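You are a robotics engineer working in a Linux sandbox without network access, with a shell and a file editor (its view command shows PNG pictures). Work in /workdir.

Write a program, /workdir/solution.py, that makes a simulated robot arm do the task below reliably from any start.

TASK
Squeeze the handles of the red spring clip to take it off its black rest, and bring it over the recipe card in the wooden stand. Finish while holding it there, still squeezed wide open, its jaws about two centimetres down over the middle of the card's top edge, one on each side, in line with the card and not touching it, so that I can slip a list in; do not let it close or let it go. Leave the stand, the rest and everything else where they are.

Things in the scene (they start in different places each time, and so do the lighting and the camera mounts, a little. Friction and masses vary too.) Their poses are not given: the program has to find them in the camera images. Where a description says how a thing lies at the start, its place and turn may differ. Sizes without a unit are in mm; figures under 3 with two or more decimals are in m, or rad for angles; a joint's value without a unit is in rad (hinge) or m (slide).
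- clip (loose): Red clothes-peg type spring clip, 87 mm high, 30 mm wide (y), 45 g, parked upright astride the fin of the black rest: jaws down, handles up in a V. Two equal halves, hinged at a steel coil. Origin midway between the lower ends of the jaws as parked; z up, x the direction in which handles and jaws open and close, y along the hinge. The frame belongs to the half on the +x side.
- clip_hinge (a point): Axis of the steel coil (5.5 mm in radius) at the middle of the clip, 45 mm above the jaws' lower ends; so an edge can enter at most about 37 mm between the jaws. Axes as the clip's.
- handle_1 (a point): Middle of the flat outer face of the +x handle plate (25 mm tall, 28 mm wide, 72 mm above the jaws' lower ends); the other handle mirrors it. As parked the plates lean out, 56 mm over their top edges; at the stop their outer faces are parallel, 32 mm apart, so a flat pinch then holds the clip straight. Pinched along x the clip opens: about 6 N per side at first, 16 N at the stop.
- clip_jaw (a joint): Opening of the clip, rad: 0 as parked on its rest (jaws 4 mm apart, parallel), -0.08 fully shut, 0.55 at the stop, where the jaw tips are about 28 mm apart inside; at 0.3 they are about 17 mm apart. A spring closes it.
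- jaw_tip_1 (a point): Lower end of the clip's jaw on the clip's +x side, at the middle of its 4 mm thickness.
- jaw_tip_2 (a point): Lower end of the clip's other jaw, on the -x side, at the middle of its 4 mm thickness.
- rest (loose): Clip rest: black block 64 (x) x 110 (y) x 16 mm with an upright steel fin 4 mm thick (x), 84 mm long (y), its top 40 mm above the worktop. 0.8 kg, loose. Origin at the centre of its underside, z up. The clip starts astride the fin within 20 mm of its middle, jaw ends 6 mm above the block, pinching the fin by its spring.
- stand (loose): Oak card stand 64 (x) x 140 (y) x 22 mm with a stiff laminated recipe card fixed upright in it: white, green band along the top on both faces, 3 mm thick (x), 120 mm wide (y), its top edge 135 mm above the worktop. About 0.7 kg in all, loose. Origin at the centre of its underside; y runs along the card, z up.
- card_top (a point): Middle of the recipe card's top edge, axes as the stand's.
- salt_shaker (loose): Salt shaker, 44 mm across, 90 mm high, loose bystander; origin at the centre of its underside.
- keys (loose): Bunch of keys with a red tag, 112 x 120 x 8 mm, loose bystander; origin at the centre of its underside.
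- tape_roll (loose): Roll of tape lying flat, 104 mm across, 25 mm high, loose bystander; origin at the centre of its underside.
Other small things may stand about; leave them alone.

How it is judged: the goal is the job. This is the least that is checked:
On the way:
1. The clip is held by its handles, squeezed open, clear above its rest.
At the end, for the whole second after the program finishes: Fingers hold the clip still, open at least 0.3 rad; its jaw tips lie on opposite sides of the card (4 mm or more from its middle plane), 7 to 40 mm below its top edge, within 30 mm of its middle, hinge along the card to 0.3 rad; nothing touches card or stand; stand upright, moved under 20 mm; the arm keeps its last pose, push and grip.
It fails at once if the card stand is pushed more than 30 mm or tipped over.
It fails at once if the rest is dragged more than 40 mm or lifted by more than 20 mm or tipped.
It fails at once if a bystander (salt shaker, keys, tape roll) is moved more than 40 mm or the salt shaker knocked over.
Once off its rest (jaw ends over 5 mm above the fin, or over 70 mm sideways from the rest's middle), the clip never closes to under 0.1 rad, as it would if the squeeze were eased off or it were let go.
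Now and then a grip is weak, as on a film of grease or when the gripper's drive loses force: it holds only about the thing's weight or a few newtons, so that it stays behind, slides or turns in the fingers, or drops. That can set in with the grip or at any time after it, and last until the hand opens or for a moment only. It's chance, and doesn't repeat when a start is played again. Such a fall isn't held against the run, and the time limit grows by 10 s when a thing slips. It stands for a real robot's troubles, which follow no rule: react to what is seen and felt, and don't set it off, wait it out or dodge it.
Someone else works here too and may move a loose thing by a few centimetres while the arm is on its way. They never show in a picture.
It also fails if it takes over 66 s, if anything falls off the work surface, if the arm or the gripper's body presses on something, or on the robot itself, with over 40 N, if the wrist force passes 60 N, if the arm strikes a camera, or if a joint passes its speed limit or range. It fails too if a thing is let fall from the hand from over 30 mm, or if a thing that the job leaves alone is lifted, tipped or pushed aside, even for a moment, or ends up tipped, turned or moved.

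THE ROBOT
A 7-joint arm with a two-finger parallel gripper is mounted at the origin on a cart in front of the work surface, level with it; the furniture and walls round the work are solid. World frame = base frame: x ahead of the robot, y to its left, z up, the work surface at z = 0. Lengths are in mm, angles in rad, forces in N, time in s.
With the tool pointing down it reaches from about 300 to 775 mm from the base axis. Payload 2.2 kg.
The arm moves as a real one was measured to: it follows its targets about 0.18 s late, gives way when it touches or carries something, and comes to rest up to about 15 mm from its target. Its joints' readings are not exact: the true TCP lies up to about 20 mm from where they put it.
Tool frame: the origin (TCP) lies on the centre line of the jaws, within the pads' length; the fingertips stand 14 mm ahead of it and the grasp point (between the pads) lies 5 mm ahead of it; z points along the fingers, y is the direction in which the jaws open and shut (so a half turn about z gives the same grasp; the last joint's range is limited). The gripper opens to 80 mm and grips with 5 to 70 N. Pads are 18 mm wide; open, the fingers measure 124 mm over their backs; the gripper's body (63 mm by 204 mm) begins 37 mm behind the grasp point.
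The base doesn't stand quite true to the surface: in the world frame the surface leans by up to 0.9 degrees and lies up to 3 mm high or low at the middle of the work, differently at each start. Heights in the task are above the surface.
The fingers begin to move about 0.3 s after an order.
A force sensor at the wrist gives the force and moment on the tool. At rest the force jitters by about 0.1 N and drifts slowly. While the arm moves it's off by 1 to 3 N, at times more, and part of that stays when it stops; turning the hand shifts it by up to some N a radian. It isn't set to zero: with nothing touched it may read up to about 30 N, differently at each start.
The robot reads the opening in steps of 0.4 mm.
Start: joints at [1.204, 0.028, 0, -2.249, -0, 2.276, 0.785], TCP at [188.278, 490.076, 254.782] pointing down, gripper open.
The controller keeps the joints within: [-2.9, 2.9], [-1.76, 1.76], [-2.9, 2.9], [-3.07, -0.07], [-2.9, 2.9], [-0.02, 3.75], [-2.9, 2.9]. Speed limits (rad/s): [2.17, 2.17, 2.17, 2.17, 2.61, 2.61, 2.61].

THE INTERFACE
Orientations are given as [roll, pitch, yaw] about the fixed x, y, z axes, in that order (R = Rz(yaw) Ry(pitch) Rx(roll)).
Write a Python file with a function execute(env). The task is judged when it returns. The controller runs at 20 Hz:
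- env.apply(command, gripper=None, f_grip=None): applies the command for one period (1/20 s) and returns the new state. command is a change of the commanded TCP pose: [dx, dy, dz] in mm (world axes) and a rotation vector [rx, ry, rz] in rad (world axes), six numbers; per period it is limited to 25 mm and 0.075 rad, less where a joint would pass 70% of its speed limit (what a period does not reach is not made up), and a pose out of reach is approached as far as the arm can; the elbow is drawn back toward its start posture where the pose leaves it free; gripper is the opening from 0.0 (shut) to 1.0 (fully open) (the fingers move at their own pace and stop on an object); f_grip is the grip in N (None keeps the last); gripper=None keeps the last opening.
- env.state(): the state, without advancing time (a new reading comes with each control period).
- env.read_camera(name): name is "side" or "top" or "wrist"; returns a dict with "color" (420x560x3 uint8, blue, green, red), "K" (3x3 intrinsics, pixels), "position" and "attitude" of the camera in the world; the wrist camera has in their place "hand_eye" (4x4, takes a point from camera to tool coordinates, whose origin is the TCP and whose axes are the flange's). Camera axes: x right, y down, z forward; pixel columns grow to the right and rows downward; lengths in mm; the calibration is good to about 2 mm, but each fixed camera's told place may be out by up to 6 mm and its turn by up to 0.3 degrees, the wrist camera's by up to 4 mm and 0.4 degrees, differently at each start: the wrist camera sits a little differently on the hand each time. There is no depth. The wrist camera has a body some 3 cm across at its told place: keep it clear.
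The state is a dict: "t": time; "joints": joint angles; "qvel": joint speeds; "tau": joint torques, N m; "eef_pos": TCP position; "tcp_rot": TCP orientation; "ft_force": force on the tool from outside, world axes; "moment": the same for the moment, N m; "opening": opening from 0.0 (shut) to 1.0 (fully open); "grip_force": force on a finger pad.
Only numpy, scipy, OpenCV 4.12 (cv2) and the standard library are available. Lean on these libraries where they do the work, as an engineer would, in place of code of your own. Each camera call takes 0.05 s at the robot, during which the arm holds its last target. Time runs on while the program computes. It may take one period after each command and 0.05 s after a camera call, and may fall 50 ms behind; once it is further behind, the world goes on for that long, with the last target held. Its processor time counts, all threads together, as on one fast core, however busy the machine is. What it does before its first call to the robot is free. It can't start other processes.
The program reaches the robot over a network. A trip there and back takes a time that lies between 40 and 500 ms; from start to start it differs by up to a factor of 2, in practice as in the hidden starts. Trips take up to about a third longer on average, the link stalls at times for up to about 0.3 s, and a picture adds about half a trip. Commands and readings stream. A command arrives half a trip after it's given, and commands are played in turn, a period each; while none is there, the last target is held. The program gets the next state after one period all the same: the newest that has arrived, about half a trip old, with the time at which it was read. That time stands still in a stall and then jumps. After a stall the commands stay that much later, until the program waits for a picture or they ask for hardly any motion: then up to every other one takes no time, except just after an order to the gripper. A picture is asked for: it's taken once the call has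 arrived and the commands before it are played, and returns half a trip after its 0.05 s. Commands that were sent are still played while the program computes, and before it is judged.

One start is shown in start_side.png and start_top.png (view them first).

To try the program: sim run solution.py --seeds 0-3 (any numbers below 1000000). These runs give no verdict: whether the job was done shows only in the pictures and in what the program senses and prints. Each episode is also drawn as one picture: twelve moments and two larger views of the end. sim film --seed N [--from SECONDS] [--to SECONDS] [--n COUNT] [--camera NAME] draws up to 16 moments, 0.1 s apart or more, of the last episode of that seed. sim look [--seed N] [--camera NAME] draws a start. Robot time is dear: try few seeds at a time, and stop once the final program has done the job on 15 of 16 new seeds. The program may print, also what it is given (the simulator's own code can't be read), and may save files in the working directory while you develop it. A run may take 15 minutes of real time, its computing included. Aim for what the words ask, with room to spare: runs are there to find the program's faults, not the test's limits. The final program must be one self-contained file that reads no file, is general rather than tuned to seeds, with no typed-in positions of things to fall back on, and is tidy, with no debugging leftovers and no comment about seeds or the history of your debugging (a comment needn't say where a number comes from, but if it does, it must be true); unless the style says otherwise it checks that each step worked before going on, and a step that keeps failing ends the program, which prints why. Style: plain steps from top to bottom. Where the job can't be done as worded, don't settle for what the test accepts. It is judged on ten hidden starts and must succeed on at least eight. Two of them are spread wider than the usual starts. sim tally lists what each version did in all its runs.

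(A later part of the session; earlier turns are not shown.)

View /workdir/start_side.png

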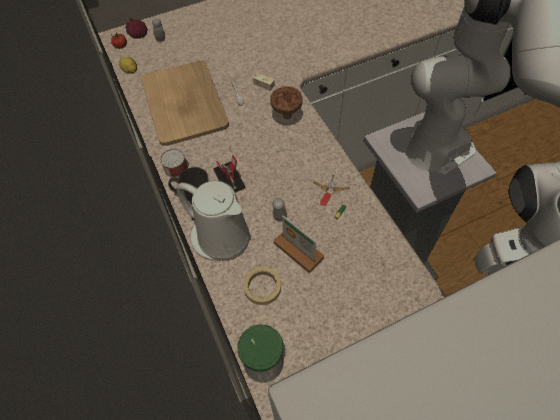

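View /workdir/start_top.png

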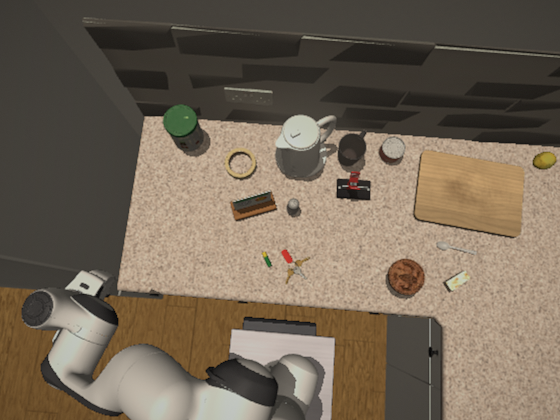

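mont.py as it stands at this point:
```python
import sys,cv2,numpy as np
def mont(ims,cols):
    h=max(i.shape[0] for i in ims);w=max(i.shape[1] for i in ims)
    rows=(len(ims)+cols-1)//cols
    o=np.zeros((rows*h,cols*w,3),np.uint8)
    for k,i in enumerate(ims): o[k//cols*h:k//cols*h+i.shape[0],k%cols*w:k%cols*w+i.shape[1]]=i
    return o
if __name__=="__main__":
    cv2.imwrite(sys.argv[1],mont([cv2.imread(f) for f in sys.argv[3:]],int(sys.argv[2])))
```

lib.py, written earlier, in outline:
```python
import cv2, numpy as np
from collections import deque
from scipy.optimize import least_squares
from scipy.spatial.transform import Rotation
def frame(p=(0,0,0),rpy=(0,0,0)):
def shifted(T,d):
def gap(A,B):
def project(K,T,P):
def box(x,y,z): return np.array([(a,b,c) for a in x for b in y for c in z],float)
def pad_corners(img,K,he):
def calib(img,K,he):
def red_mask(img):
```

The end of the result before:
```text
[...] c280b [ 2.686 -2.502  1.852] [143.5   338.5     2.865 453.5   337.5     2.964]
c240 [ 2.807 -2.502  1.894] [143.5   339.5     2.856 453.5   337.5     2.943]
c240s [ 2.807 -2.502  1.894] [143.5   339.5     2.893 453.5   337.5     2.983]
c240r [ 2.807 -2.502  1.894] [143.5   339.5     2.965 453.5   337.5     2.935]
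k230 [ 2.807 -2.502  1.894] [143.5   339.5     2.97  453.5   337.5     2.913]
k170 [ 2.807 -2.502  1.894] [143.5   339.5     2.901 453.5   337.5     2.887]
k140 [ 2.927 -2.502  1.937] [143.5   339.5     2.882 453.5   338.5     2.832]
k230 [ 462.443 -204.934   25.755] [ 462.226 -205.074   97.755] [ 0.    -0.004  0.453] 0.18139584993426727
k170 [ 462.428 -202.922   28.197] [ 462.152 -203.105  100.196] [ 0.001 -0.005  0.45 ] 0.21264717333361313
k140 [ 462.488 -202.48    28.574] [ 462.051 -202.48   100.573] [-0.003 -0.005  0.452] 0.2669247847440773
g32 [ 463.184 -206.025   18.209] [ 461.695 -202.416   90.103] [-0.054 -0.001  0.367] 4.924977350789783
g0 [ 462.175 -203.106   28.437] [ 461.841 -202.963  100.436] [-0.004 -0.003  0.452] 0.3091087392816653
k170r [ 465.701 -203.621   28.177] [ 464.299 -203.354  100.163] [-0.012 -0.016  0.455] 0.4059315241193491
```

```bash
cd /workdir; cat > p2b.py <<'E'
import pickle
DT=.05
def down(p,yaw): return frame(p,(np.pi,0,yaw))
class Arm:
    def __init__(s,env):
        s.env=env;s.st=env.state();s.ref=s.pose();s.cmd=s.pose();s.trim=np.zeros(6);s.log=[];s.shots=[]
    def pose(s): return frame(s.st["eef_pos"],s.st["tcp_rot"])
    def step(s,**k):
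        c=shifted(s.ref,s.trim);s.st=s.env.apply(gap(c,s.cmd),**k);s.cmd=c
        s.log.append((s.st,s.ref.copy(),s.trim.copy()))
    def correct(s,axes=1):
        e=gap(s.ref,s.pose());lim=np.r_[[4]*3,[.02]*3]
        s.trim+=1.3*DT*np.clip(e,-lim,lim)*axes
        return e
    def glide(s,goal,v=350,axes=0):
        T0=s.ref;d=gap(goal,T0)
        n=int(max(np.linalg.norm(d[:3])/v*1.5,np.linalg.norm(d[3:])/1.1*1.5,.2)/DT)
        for u in np.linspace(0,1,n+1)[1:]:
            s.ref=shifted(T0,d*(3*u*u-2*u**3));s.correct(axes);s.step()
        for i in range(11): s.correct(axes);s.step()
    def settle(s,tol=1.2,T=4):
        ok=0;t0=s.st["t"]
        for i in range(int(T/DT)):
            e=gap(s.ref,s.pose())
            good=np.abs(e[:3]).max()<tol and np.abs(e[3:]).max()<.012
            ok=ok+1 if good else 0
            if ok>=6:break
            s.correct(0 if good else 1);s.step()
        print("  settle %.1fs"%(s.st["t"]-t0),e,s.trim)
    def wait(s,t,**k):
        for i in range(int(t/DT)): s.step(**k)
    def shot(s,tag):
        c=s.env.read_camera("wrist");s.st=s.env.state();s.shots.append((tag,c,s.st))
        print(tag,round(s.st["t"],2),gap(s.ref,s.pose()),s.st["ft_force"],s.st["opening"]*80,s.st["grip_force"]);return c
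def execute(env):
    np.set_printoptions(precision=3,suppress=True,linewidth=200)
    a=Arm(env);y=np.radians(112)
    a.glide(down((400,250,280),y));a.glide(down((461,-206,180),y))
    c=a.shot("hover");K=c["K"];he=calib(c["color"],K,c["hand_eye"])[0]
    T,e=hull_fit(c["color"],K,a.pose()@he,frame((461,-206,22),(0,0,.4)));print(T[:3,3],e)
    y=np.arctan2(T[1,1],T[0,1]);g=T[:3,3]+[0,0,77.6+5]
    a.glide(down(g+[0,0,55],y));a.settle()
    c=a.shot("pre");T,e=hull_fit(c["color"],K,a.pose()@he,T);print(T[:3,3],e)
    y=np.arctan2(T[1,1],T[0,1]);g=T[:3,3]+[0,0,77+5]
    a.glide(down(g,y),80,np.array([1,1,0,1,1,1]));a.settle()
    a.shot("at")
    for i in range(30):
        a.step(gripper=0,f_grip=45);print(round(a.st["t"],2),round(a.st["opening"]*80,1),round(a.st["grip_force"],1),a.st["ft_force"])
    a.shot("held")
    a.glide(down(g+[0,0,50],y),80,np.array([1,1,0,1,1,1]));a.shot("lifted")
    a.glide(down(g+[0,0,170],y));a.shot("up")
    y=np.radians(98);S=down((603,243,280),y)
    a.glide(S@frame((-60,60,0)));a.shot("v1")
    a.glide(S@frame((-60,-60,0)));a.shot("v2")
    a.glide(S@frame((0,-80,0)));a.shot("v3")
    a.glide(S@frame((-70,0,0)));a.shot("v4")
    a.glide(S@frame((-70,40,30)));a.shot("v5")
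    a.glide(S@frame((0,0,35)));a.settle();a.shot("v6")
    pickle.dump((a.log,a.shots),open("d/p2.pkl","wb"))
E
cat lib.py p2b.py > p2.py; sim run p2.py --seeds 0; python3 -c "
import pickle,cv2
from mont import mont
log,shots=pickle.load(open('d/p2.pkl','rb'))
cv2.imwrite('m1.png',mont([c['color'] for t,c,s in shots],3))"
```

View /workdir/m1.png

```text
seed 0: ran (33.59 s)
  peaks (forces smoothed over 0.04 s; joint_speed as a share of its limit): {'wrist_N': 2.9, 'joint_speed': 0.56}
  printed:
    hover 4.82 [ 4.252 -4.401  0.386  0.003 -0.005  0.016] [ 0.582  4.276 -7.773] 80.00695652173914 0.0
    [ 462.941 -202.475   27.341] 0.3525206258118978
      settle 2.5s [-0.338 -0.522 -0.553 -0.009  0.006 -0.004] [ 4.836 -6.27  -1.468 -0.005 -0.001  0.026]
    pre 8.57 [-0.059  0.16  -0.029 -0.007  0.004 -0.012] [ 0.516  4.187 -7.509] 80.00695652173914 0.0
    [ 462.331 -203.447   28.307] 0.30522768944666806
      settle 4.0s [-1.269  0.596  0.793 -0.    -0.001 -0.   ] [-1.939 -1.232  1.889 -0.011 -0.004 -0.007]
    at 14.6 [-1.259  0.566  0.811 -0.    -0.001  0.   ] [ 0.47   4.396 -7.755] 80.00695652173914 0.0
    14.66 80.0 0.0 [ 0.359  4.282 -7.841]
    14.71 80.0 0.0 [ 0.5    4.274 -7.829]
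    14.77 80.0 0.0 [ 0.518  4.314 -7.819]
    14.81 80.0 0.0 [ 0.529  4.337 -7.763]
    14.86 80.0 0.0 [ 0.394  4.254 -7.805]
    14.89 80.0 0.0 [ 0.424  4.279 -7.71 ]
    14.94 80.0 0.0 [ 0.432  4.169 -7.827]
    14.99 80.0 0.0 [ 0.528  4.311 -7.778]
    15.05 80.0 0.0 [ 0.473  4.232 -7.732]
    15.11 80.0 0.0 [ 0.485  4.308 -7.872]
    15.15 80.0 0.0 [ 0.292  4.282 -7.826]
    15.2 79.3 0.0 [ 0.321  4.187 -7.758]
    15.27 74.5 0.0 [ 0.436  4.223 -7.729]
    15.31 70.8 0.0 [ 0.405  4.263 -7.806]
    15.35 66.7 0.0 [ 0.406  4.166 -7.705]
    15.4 61.9 0.0 [ 0.428  4.232 -7.813]
    15.46 56.0 0.2 [ 0.261  4.189 -7.455]
    15.52 50.5 7.9 [ 0.065  4.07  -8.231]
    15.55 47.2 8.8 [ 0.299  3.94  -8.299]
    15.6 42.4 10.1 [ 0.478  3.912 -8.25 ]
    15.63 39.1 11.0 [ 0.681  4.084 -8.209]
    15.68 33.9 12.4 [ 0.733  4.194 -8.337]
    15.73 31.0 45.0 [ 0.777  4.262 -8.256]
    15.78 31.0 45.0 [ 0.807  4.269 -8.212]
    15.86 31.0 45.0 [ 0.605  4.235 -8.282]
    15.91 31.0 45.0 [ 0.545  4.432 -8.323]
    15.96 31.0 45.0 [ 0.514  4.343 -8.295]
    15.99 31.0 45.0 [ 0.49   4.315 -8.193]
    16.06 31.0 45.0 [ 0.684  4.273 -8.289]
    16.1 31.0 45.0 [ 0.669  4.392 -8.214]
    held 16.62 [-1.241  0.553  0.85  -0.    -0.001  0.   ] [ 0.523  4.342 -8.178] 30.97043478260869 44.99486982822418
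    lifted 18.54 [-1.218  0.352  3.137 -0.001  0.003 -0.   ] [ 0.715  4.041 -7.8  ] 30.97043478260869 44.99490559101105
    up 20.07 [ 4.743 -3.107 -2.217 -0.006  0.009 -0.002] [ 0.645  4.355 -8.056] 30.97043478260869 44.99486446380615
    v1 23.12 [10.848  1.092 -0.354  0.002  0.    -0.004] [ 1.161  4.487 -7.953] 30.97043478260869 44.994816184043884
    v2 24.81 [-0.443  0.068 -0.022  0.024 -0.014 -0.008] [ 0.677  5.184 -8.031] 30.97043478260869 44.994903802871704
    v3 26.1 [-1.577 -0.946  0.686  0.023 -0.015 -0.005] [ 1.357  4.549 -7.585] 30.97043478260869 44.994887709617615
    v4 27.82 [8.646 2.463 0.436 0.021 0.008 0.029] [ 1.051  4.724 -8.072] 30.97043478260869 44.99492526054382
    v5 29.24 [8.95  0.739 0.474 0.018 0.004 0.029] [ 1.222  4.36  -8.23 ] 30.97043478260869 44.9948912858963
      settle 1.4s [-0.371  0.426 -0.048  0.006  0.003  0.01 ] [-7.765 -3.552  3.146  0.021 -0.006 -0.018]
    v6 32.12 [ 0.382  1.042 -0.199 -0.001  0.004  0.016] [ 1.458  4.738 -7.927] 30.97043478260869 44.99492168426514
seed 0 drawn, picture: /workdir/pics/film_4_0.png
1 run
```

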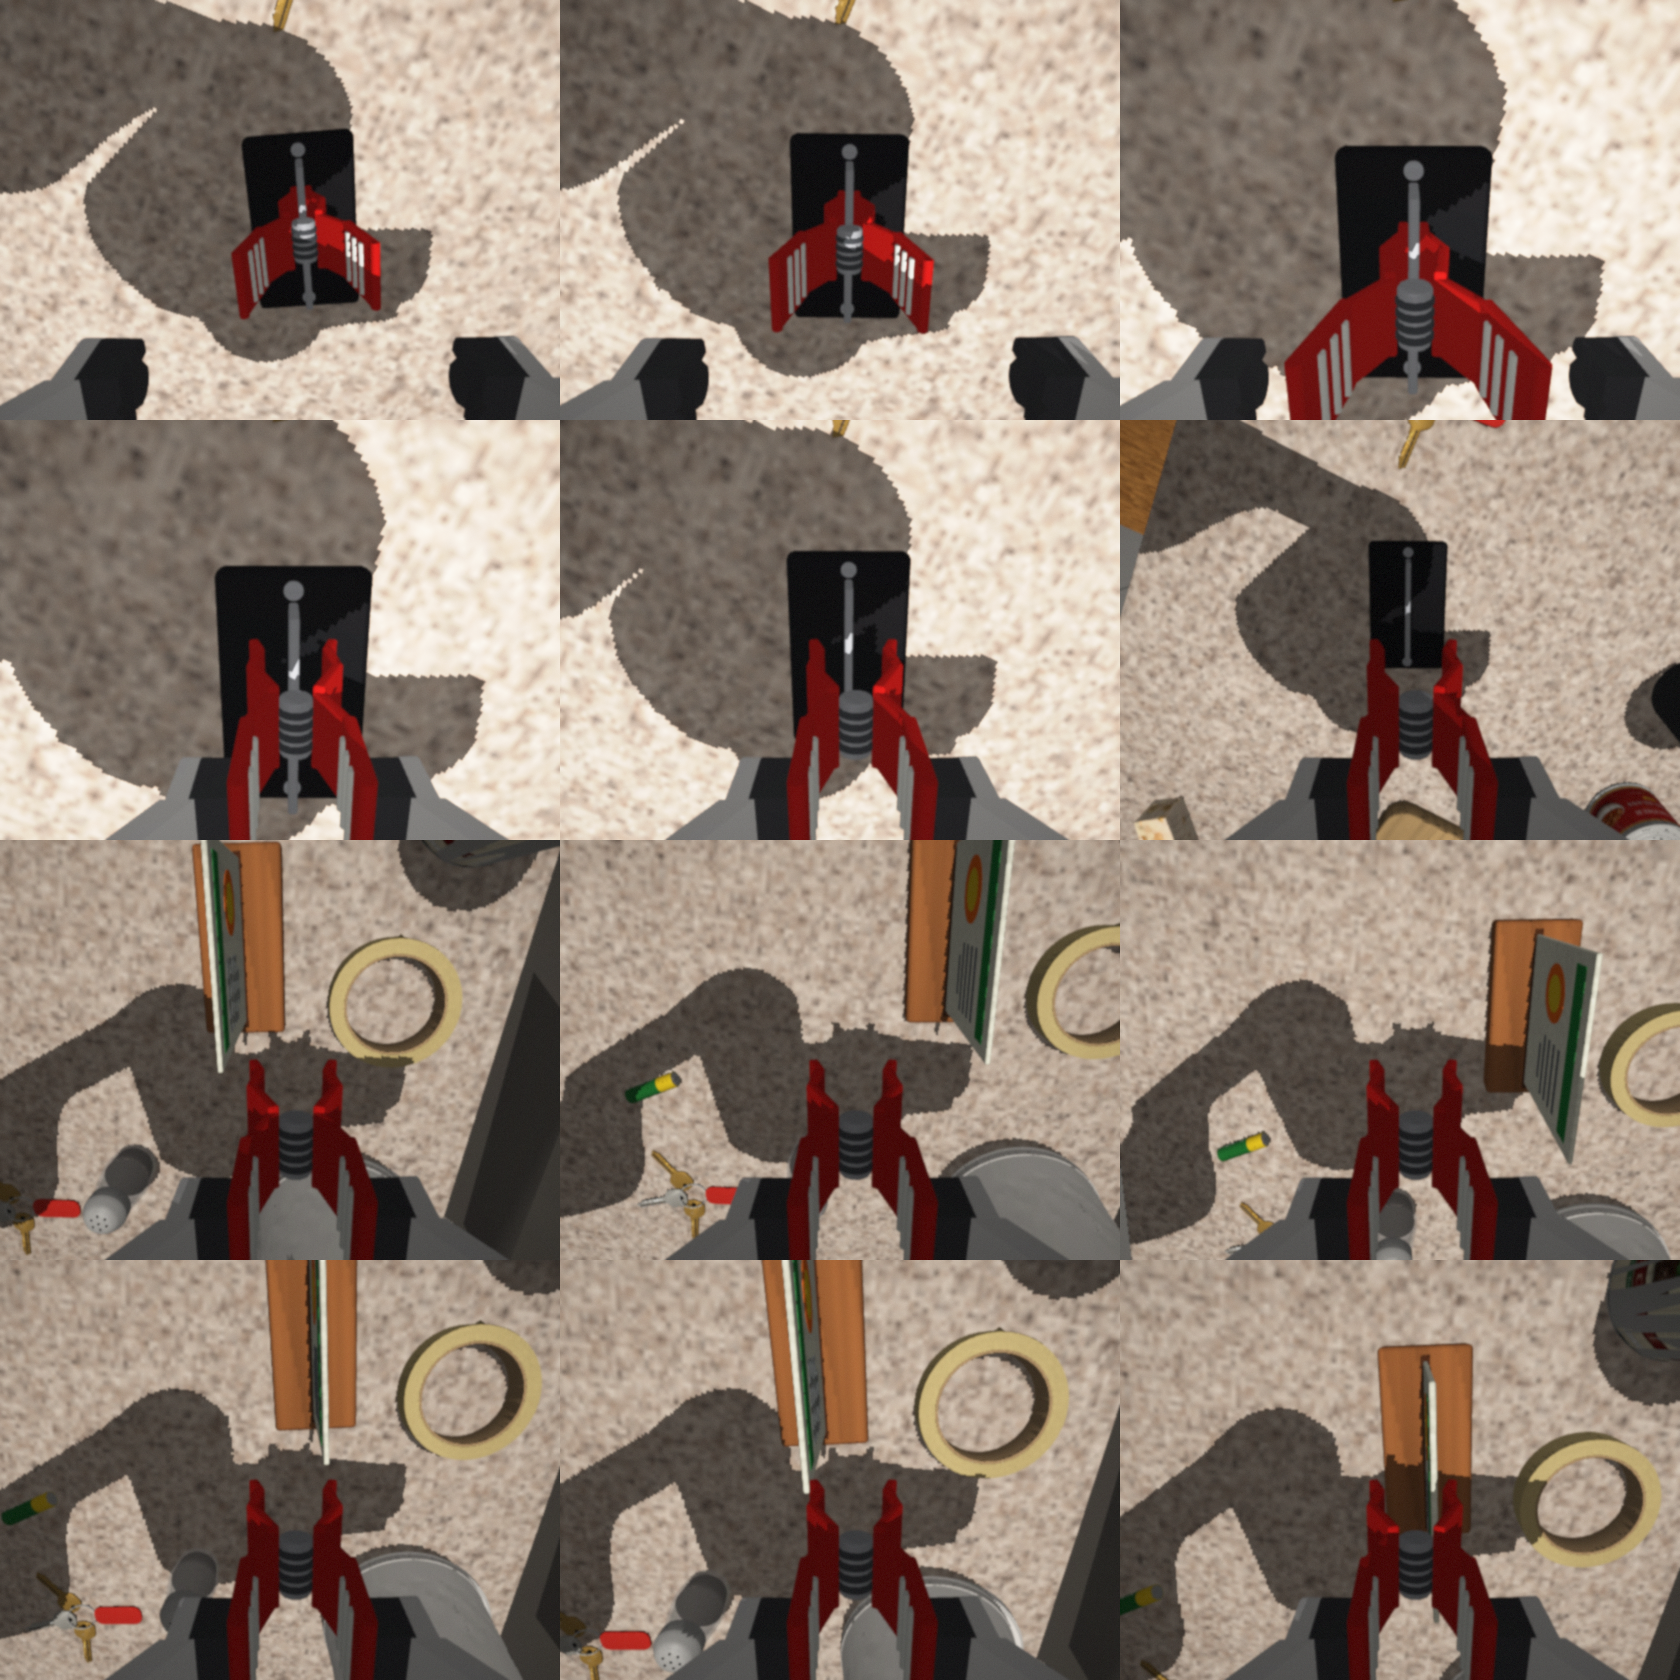

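```bash
cd /workdir; python3 -c "
import pickle,cv2
from mont import mont
log,shots=pickle.load(open('d/p2.pkl','rb'))
S={t:c['color'] for t,c,s in shots}
z=lambda i,x,y:cv2.resize(cv2.convertScaleAbs(i[y:y+220,x:x+180],alpha=1.5),None,fx=5,fy=5,interpolation=cv2.INTER_CUBIC)
cv2.imwrite('m1.png',mont([z(S['held'],205,200),z(S['at'],205,200)],2))"
```

View /workdir/m1.png

View /workdir/pics/film_4_0.png

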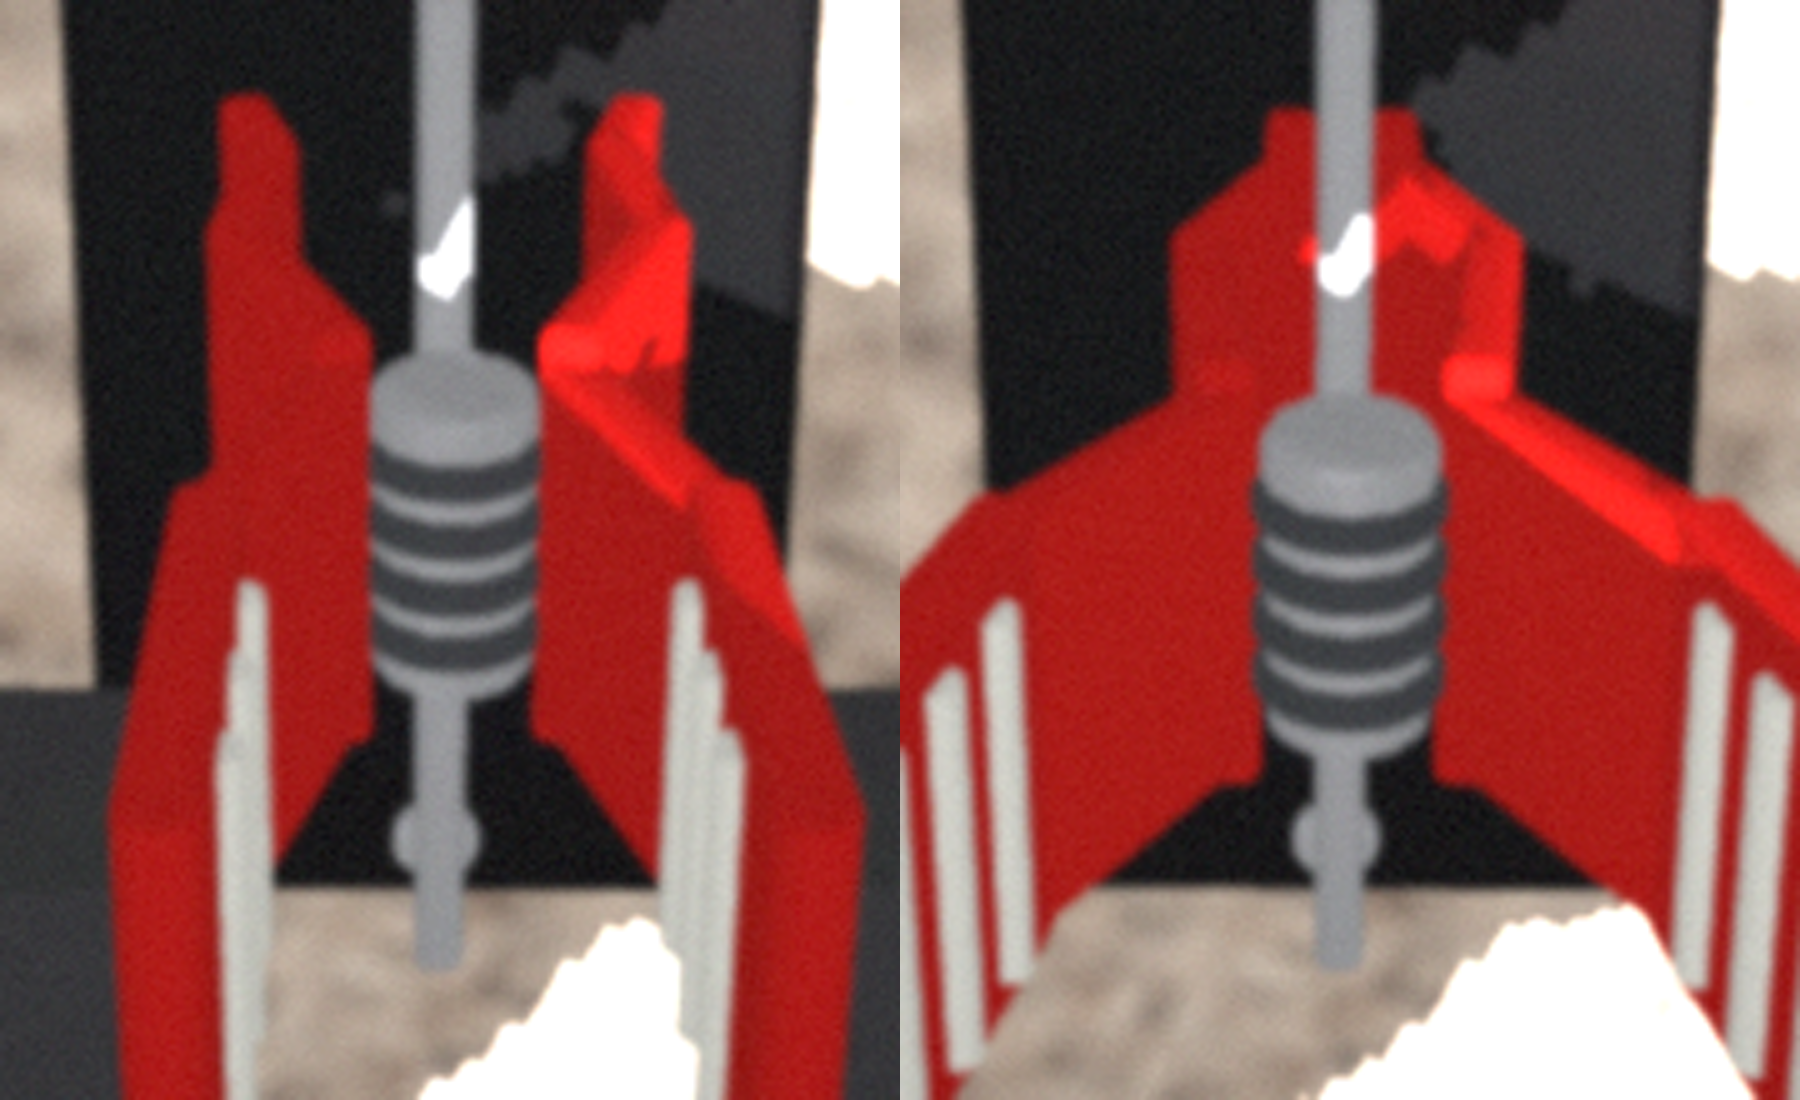

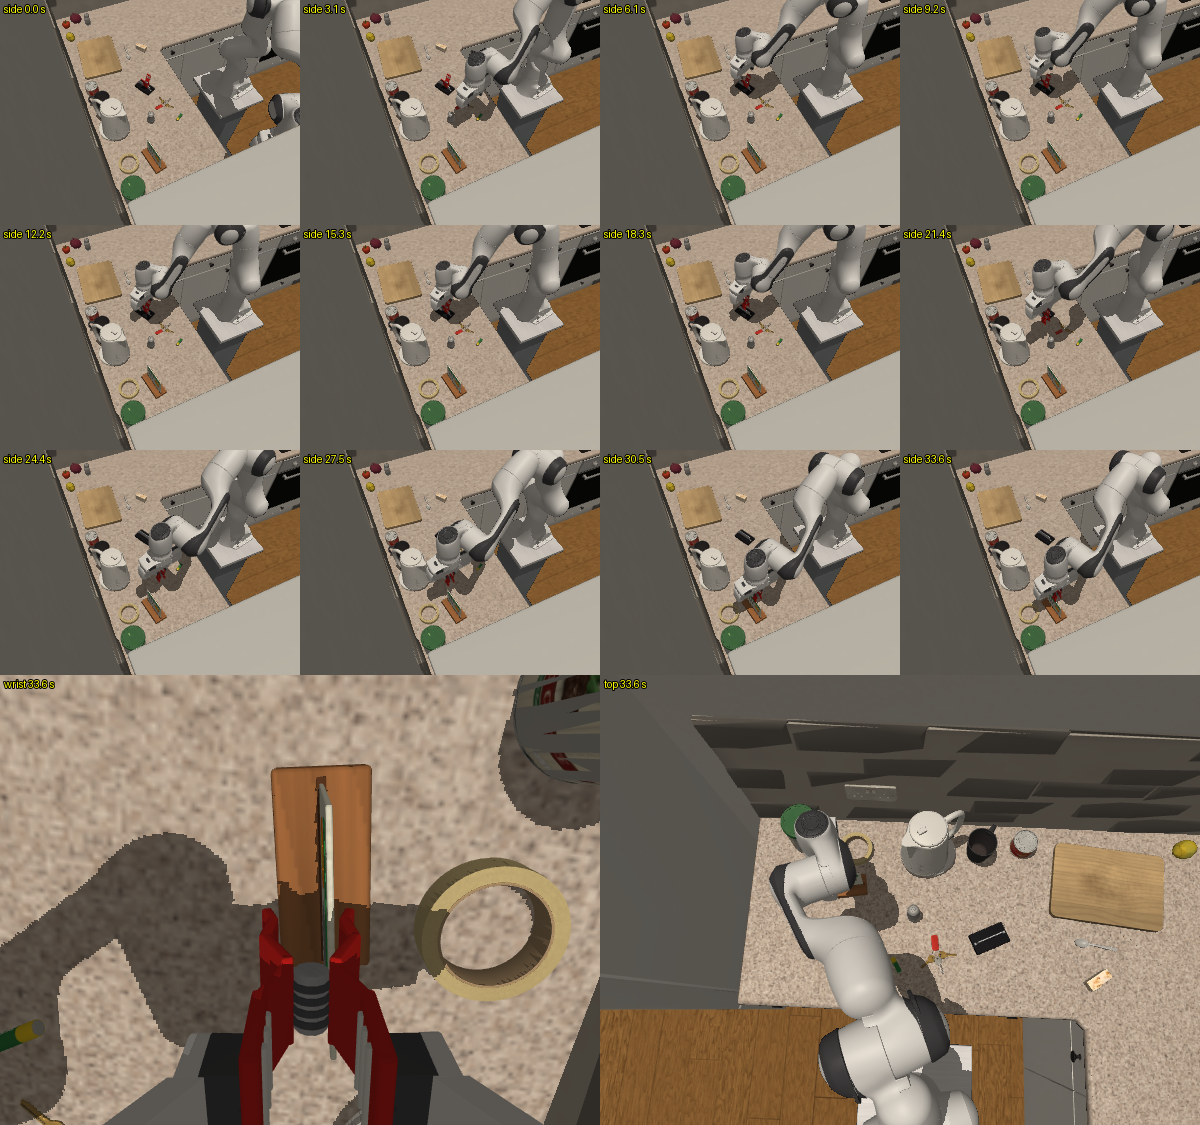

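```bash
cd /workdir; cat >> lib.py <<'E'
def hull_distance(pts,corners):
    h=corners[cv2.convexHull(corners.astype(np.float32),returnPoints=False)[:,0]]
    e=np.roll(h,-1,0)-h;n=np.c_[e[:,1],-e[:,0]];n/=np.linalg.norm(n,axis=1,keepdims=True)+1e-9
    return (pts@n.T-(n*h).sum(1)).max(1)
def outline(m):
    m=m.astype(np.int8)
    a=np.argwhere(np.diff(m,axis=0))[:,::-1]+(0,.5);b=np.argwhere(np.diff(m,axis=1))[:,::-1]+(.5,0)
    return np.vstack([a,b])
def sharp(core,f):
    k=np.ones((5,5),np.uint8);core=cv2.morphologyEx(core.astype(np.uint8),cv2.MORPH_OPEN,np.ones((2,2),np.uint8))
    return ((f>.5*cv2.dilate(f,k))&(cv2.dilate(core,k)>0)|(cv2.erode(core,k)>0)).astype(np.uint8)
E
cat > a4.py <<'E'
import pickle,glob
from lib import *
from mont import mont
np.set_printoptions(precision=2,suppress=True,linewidth=200)
S={}
for f in("p1","p2"):
    for t,c,s in pickle.load(open(f'd/{f}.pkl','rb'))[1]: S[t]=(c,s)
c=S["k170"][0];K=c["K"];he=calib(c["color"],K,c["hand_eye"])[0]
def slabs(P,ang):
    out=[];R=frame((0,0,0),(0,-ang/2,0))[:3,:3]
    for x0,z0,x1,z1,w,t in P:
        n=np.array([z1-z0,x0-x1]);n=n/np.linalg.norm(n)*t/2
        v=np.array([(x+s*n[0],y,z+s*n[1]-45) for x,z in((x0,z0),(x1,z1)) for s in(-1,1) for y in(-w/2,w/2)])@R.T
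        out+=[v,v*(-1,1,1)]
    return out
P0=np.array([(4,0,4,10,30,4),(4,9,11,21,30,4),(11,21,7.5,46,30,4),(7.5,45,19,61,24,4),(19,60.5,26,86,28,4)],float)
V=[]
for t in("k170","k140","k170r","at","held","v3","pre"):
    c,s=S[t];m=red_mask(c["color"]);m[:,:130]=0;m[:,440:]=0;m[:150]=0
    pts=outline(m)[::3];C=frame(s["eef_pos"],s["tcp_rot"])@he
    T=frame((462.3,-203,73.3),(0,0,.452)) if t!="v3" else V[-1][3]
    if t=="v3": C=V[-1][2]
    if t=="k170r":T[0,3]+=3
    V.append((t,pts,C,T,.55 if t in("held","v3") else 0))
def res(P,v,d,ang):
    t,pts,C,T,a=v;M=np.linalg.inv(C)@shifted(T,d)
    return np.min([hull_distance(pts,project(K,M,q)) for q in slabs(P,ang if a else 0)],0)
def f(x):
    P=x[:30].reshape(5,6);D=x[31:].reshape(-1,6)
    w=np.full((5,6),.5);w[0,:3]=10;w[0,4:]=10;w[4,4]=10
    return np.concatenate([res(P,v,d,x[30]) for v,d in zip(V,D)]+[((P-P0)*w).ravel(),(D*[1,1,1,100,100,100]).ravel()])
x=np.r_[P0.ravel(),.55,np.zeros(6*len(V))]
for fs in(3,1): x=least_squares(f,x,loss="cauchy",f_scale=fs,x_scale="jac",max_nfev=30).x
P=x[:30].reshape(5,6);D=x[31:].reshape(-1,6);print(P,x[30]);print(D*[1,1,1,100,100,100])
ims=[]
for v,d in zip(V,D):
    r=res(P,v,d,x[30]);print(v[0],len(r),np.mean(abs(r)<1.5))
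    im=cv2.resize(S[v[0]][0]["color"],None,fx=2,fy=2);M=np.linalg.inv(v[2])@shifted(v[3],d)
    for q in slabs(P,x[30] if v[4] else 0): cv2.polylines(im,[cv2.convexHull(np.int32(project(K,M,q)*2+1))],True,(255,255,0))
    ims.append(im[320:,280:880])
cv2.imwrite("m1.png",mont(ims,3))
E
python3 a4.py
```

View /workdir/m1.png

```text
[[ 4.58  0.02  4.24 10.56 29.96  3.75]
 [19.56 60.84 19.54 60.86 39.26 -3.  ]
 [11.78 24.9   6.22 45.91 30.72  0.8 ]
 [ 7.01 45.77 17.45 60.39 27.93  0.57]
 [22.15 72.61 26.56 88.83 29.13  1.58]] 0.5267311540108076
[[-0.11  0.23 -0.11 -1.21 -1.07 -0.38]
 [ 0.02  0.54 -0.38 -1.65 -1.46  0.13]
 [-1.9  -1.12 -3.79 -0.04 -2.39  0.28]
 [-0.09  0.72 -0.45 -2.38 -2.29  0.58]
 [-0.28  1.73 -4.05 -4.13 -1.79  0.86]
 [-0.17  1.6  -4.36 -3.83 -1.65  0.92]
 [-0.19 -0.16 -0.11 -1.24 -1.62  0.36]]
k170 467 0.7858672376873662
k140 622 0.7556270096463023
k170r 406 0.5024630541871922
at 740 0.6797297297297298
held 423 0.8085106382978723
v3 425 0.8094117647058824
pre 450 0.7777777777777778
```

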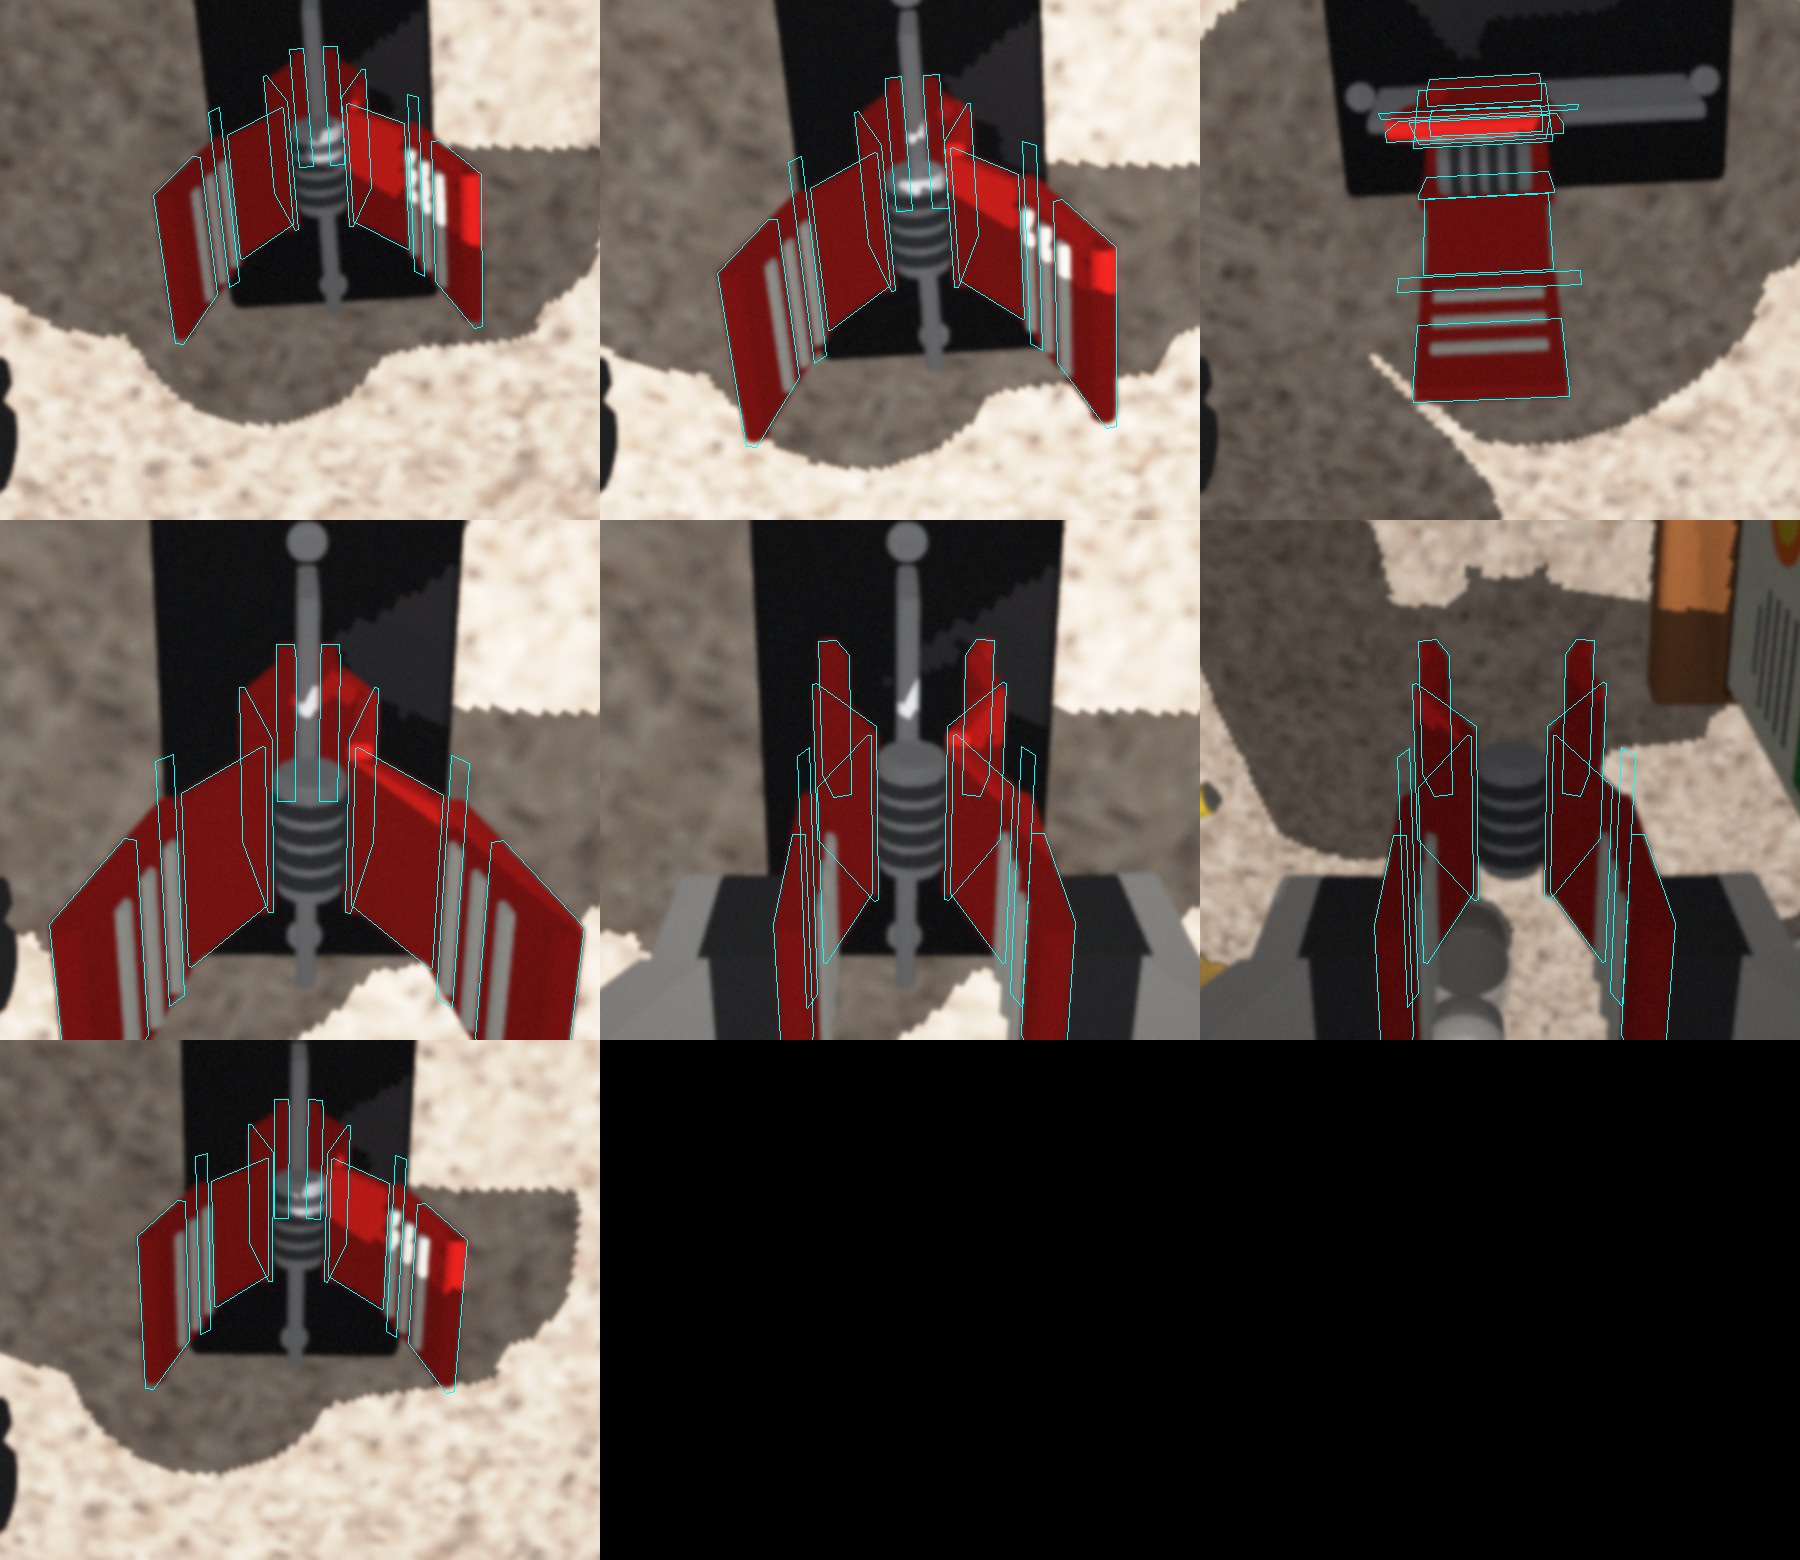

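```bash
cd /workdir; python3 - <<'E'
s=open("a4.py").read()
s=s.replace("m[:150]=0\n","m[:150]=0;m=cv2.morphologyEx(m,cv2.MORPH_CLOSE,np.ones((1,9)))\n")
s=s.replace("w=np.full((5,6),.5);w[0,:3]=10;w[0,4:]=10;w[4,4]=10","w=np.full((5,6),1.);w[0,:3]=30;w[:,5]=30;w[4,5]=3;w[:3,4]=30;w[4,4]=30;w[4,:4]=4")
s=s.replace("+[((P-P0)*w).ravel(),(D*[1,1,1,100,100,100]).ravel()])","+[((P-P0)*w).ravel(),(D*[1,1,1,200,200,100]).ravel(),(P[1:4,:2]-P[:3,2:4]).ravel()*10])")
s=s.replace("def f(x):","def rob(r,s): return np.sign(r)*s*np.sqrt(np.log1p((r/s)**2))\ndef f(x,s):").replace("[res(P,v,d,x[30]) for v,d in zip(V,D)]+","[rob(res(P,v,d,x[30]),s) for v,d in zip(V,D)]+")
s=s.replace('loss="cauchy",f_scale=fs,','args=(fs,),').replace("in(3,1)","in(1.5,.8)")
s=s.replace("(4,9,11,21,30,4),(11,21,7.5,46,30,4),(7.5,45,19,61,24,4),(19,60.5,26,86,28,4)","(4,10,10.5,24,30,4),(10.5,24,7.5,46,30,4),(7.5,46,18.5,61,26,4),(19,60.5,26,86.5,28,4)")
open("a4.py","w").write(s)
E
python3 a4.py
```

View /workdir/m1.png

```text
[[ 4.06  0.    4.06 11.17 29.99  3.95]
 [ 4.13 11.2   9.97 25.56 29.98  3.97]
 [10.11 25.54  7.59 44.83 30.    4.01]
 [ 7.79 44.69 17.23 57.21 25.4   3.95]
 [20.19 61.58 26.65 85.59 28.04  2.21]] 0.5491089870038373
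[[ 0.01  0.06  1.46 -0.39 -0.82 -0.1 ]
 [ 0.    0.57  1.54 -0.51 -0.94  0.19]
 [-0.21 -0.4   1.58 -0.41 -1.84  0.16]
 [-0.28  0.88  1.75 -1.01 -1.28  0.47]
 [ 0.27  0.7  -4.66 -1.1  -0.03  0.65]
 [ 0.43  0.43 -5.05 -0.92  0.03  0.7 ]
 [-0.21 -0.25  1.52 -0.52 -1.01  0.31]]
k170 406 0.6354679802955665
k140 438 0.7602739726027398
k170r 389 0.48586118251928023
at 737 0.5169606512890095
held 403 0.7915632754342432
v3 404 0.7772277227722773
pre 422 0.6445497630331753
```

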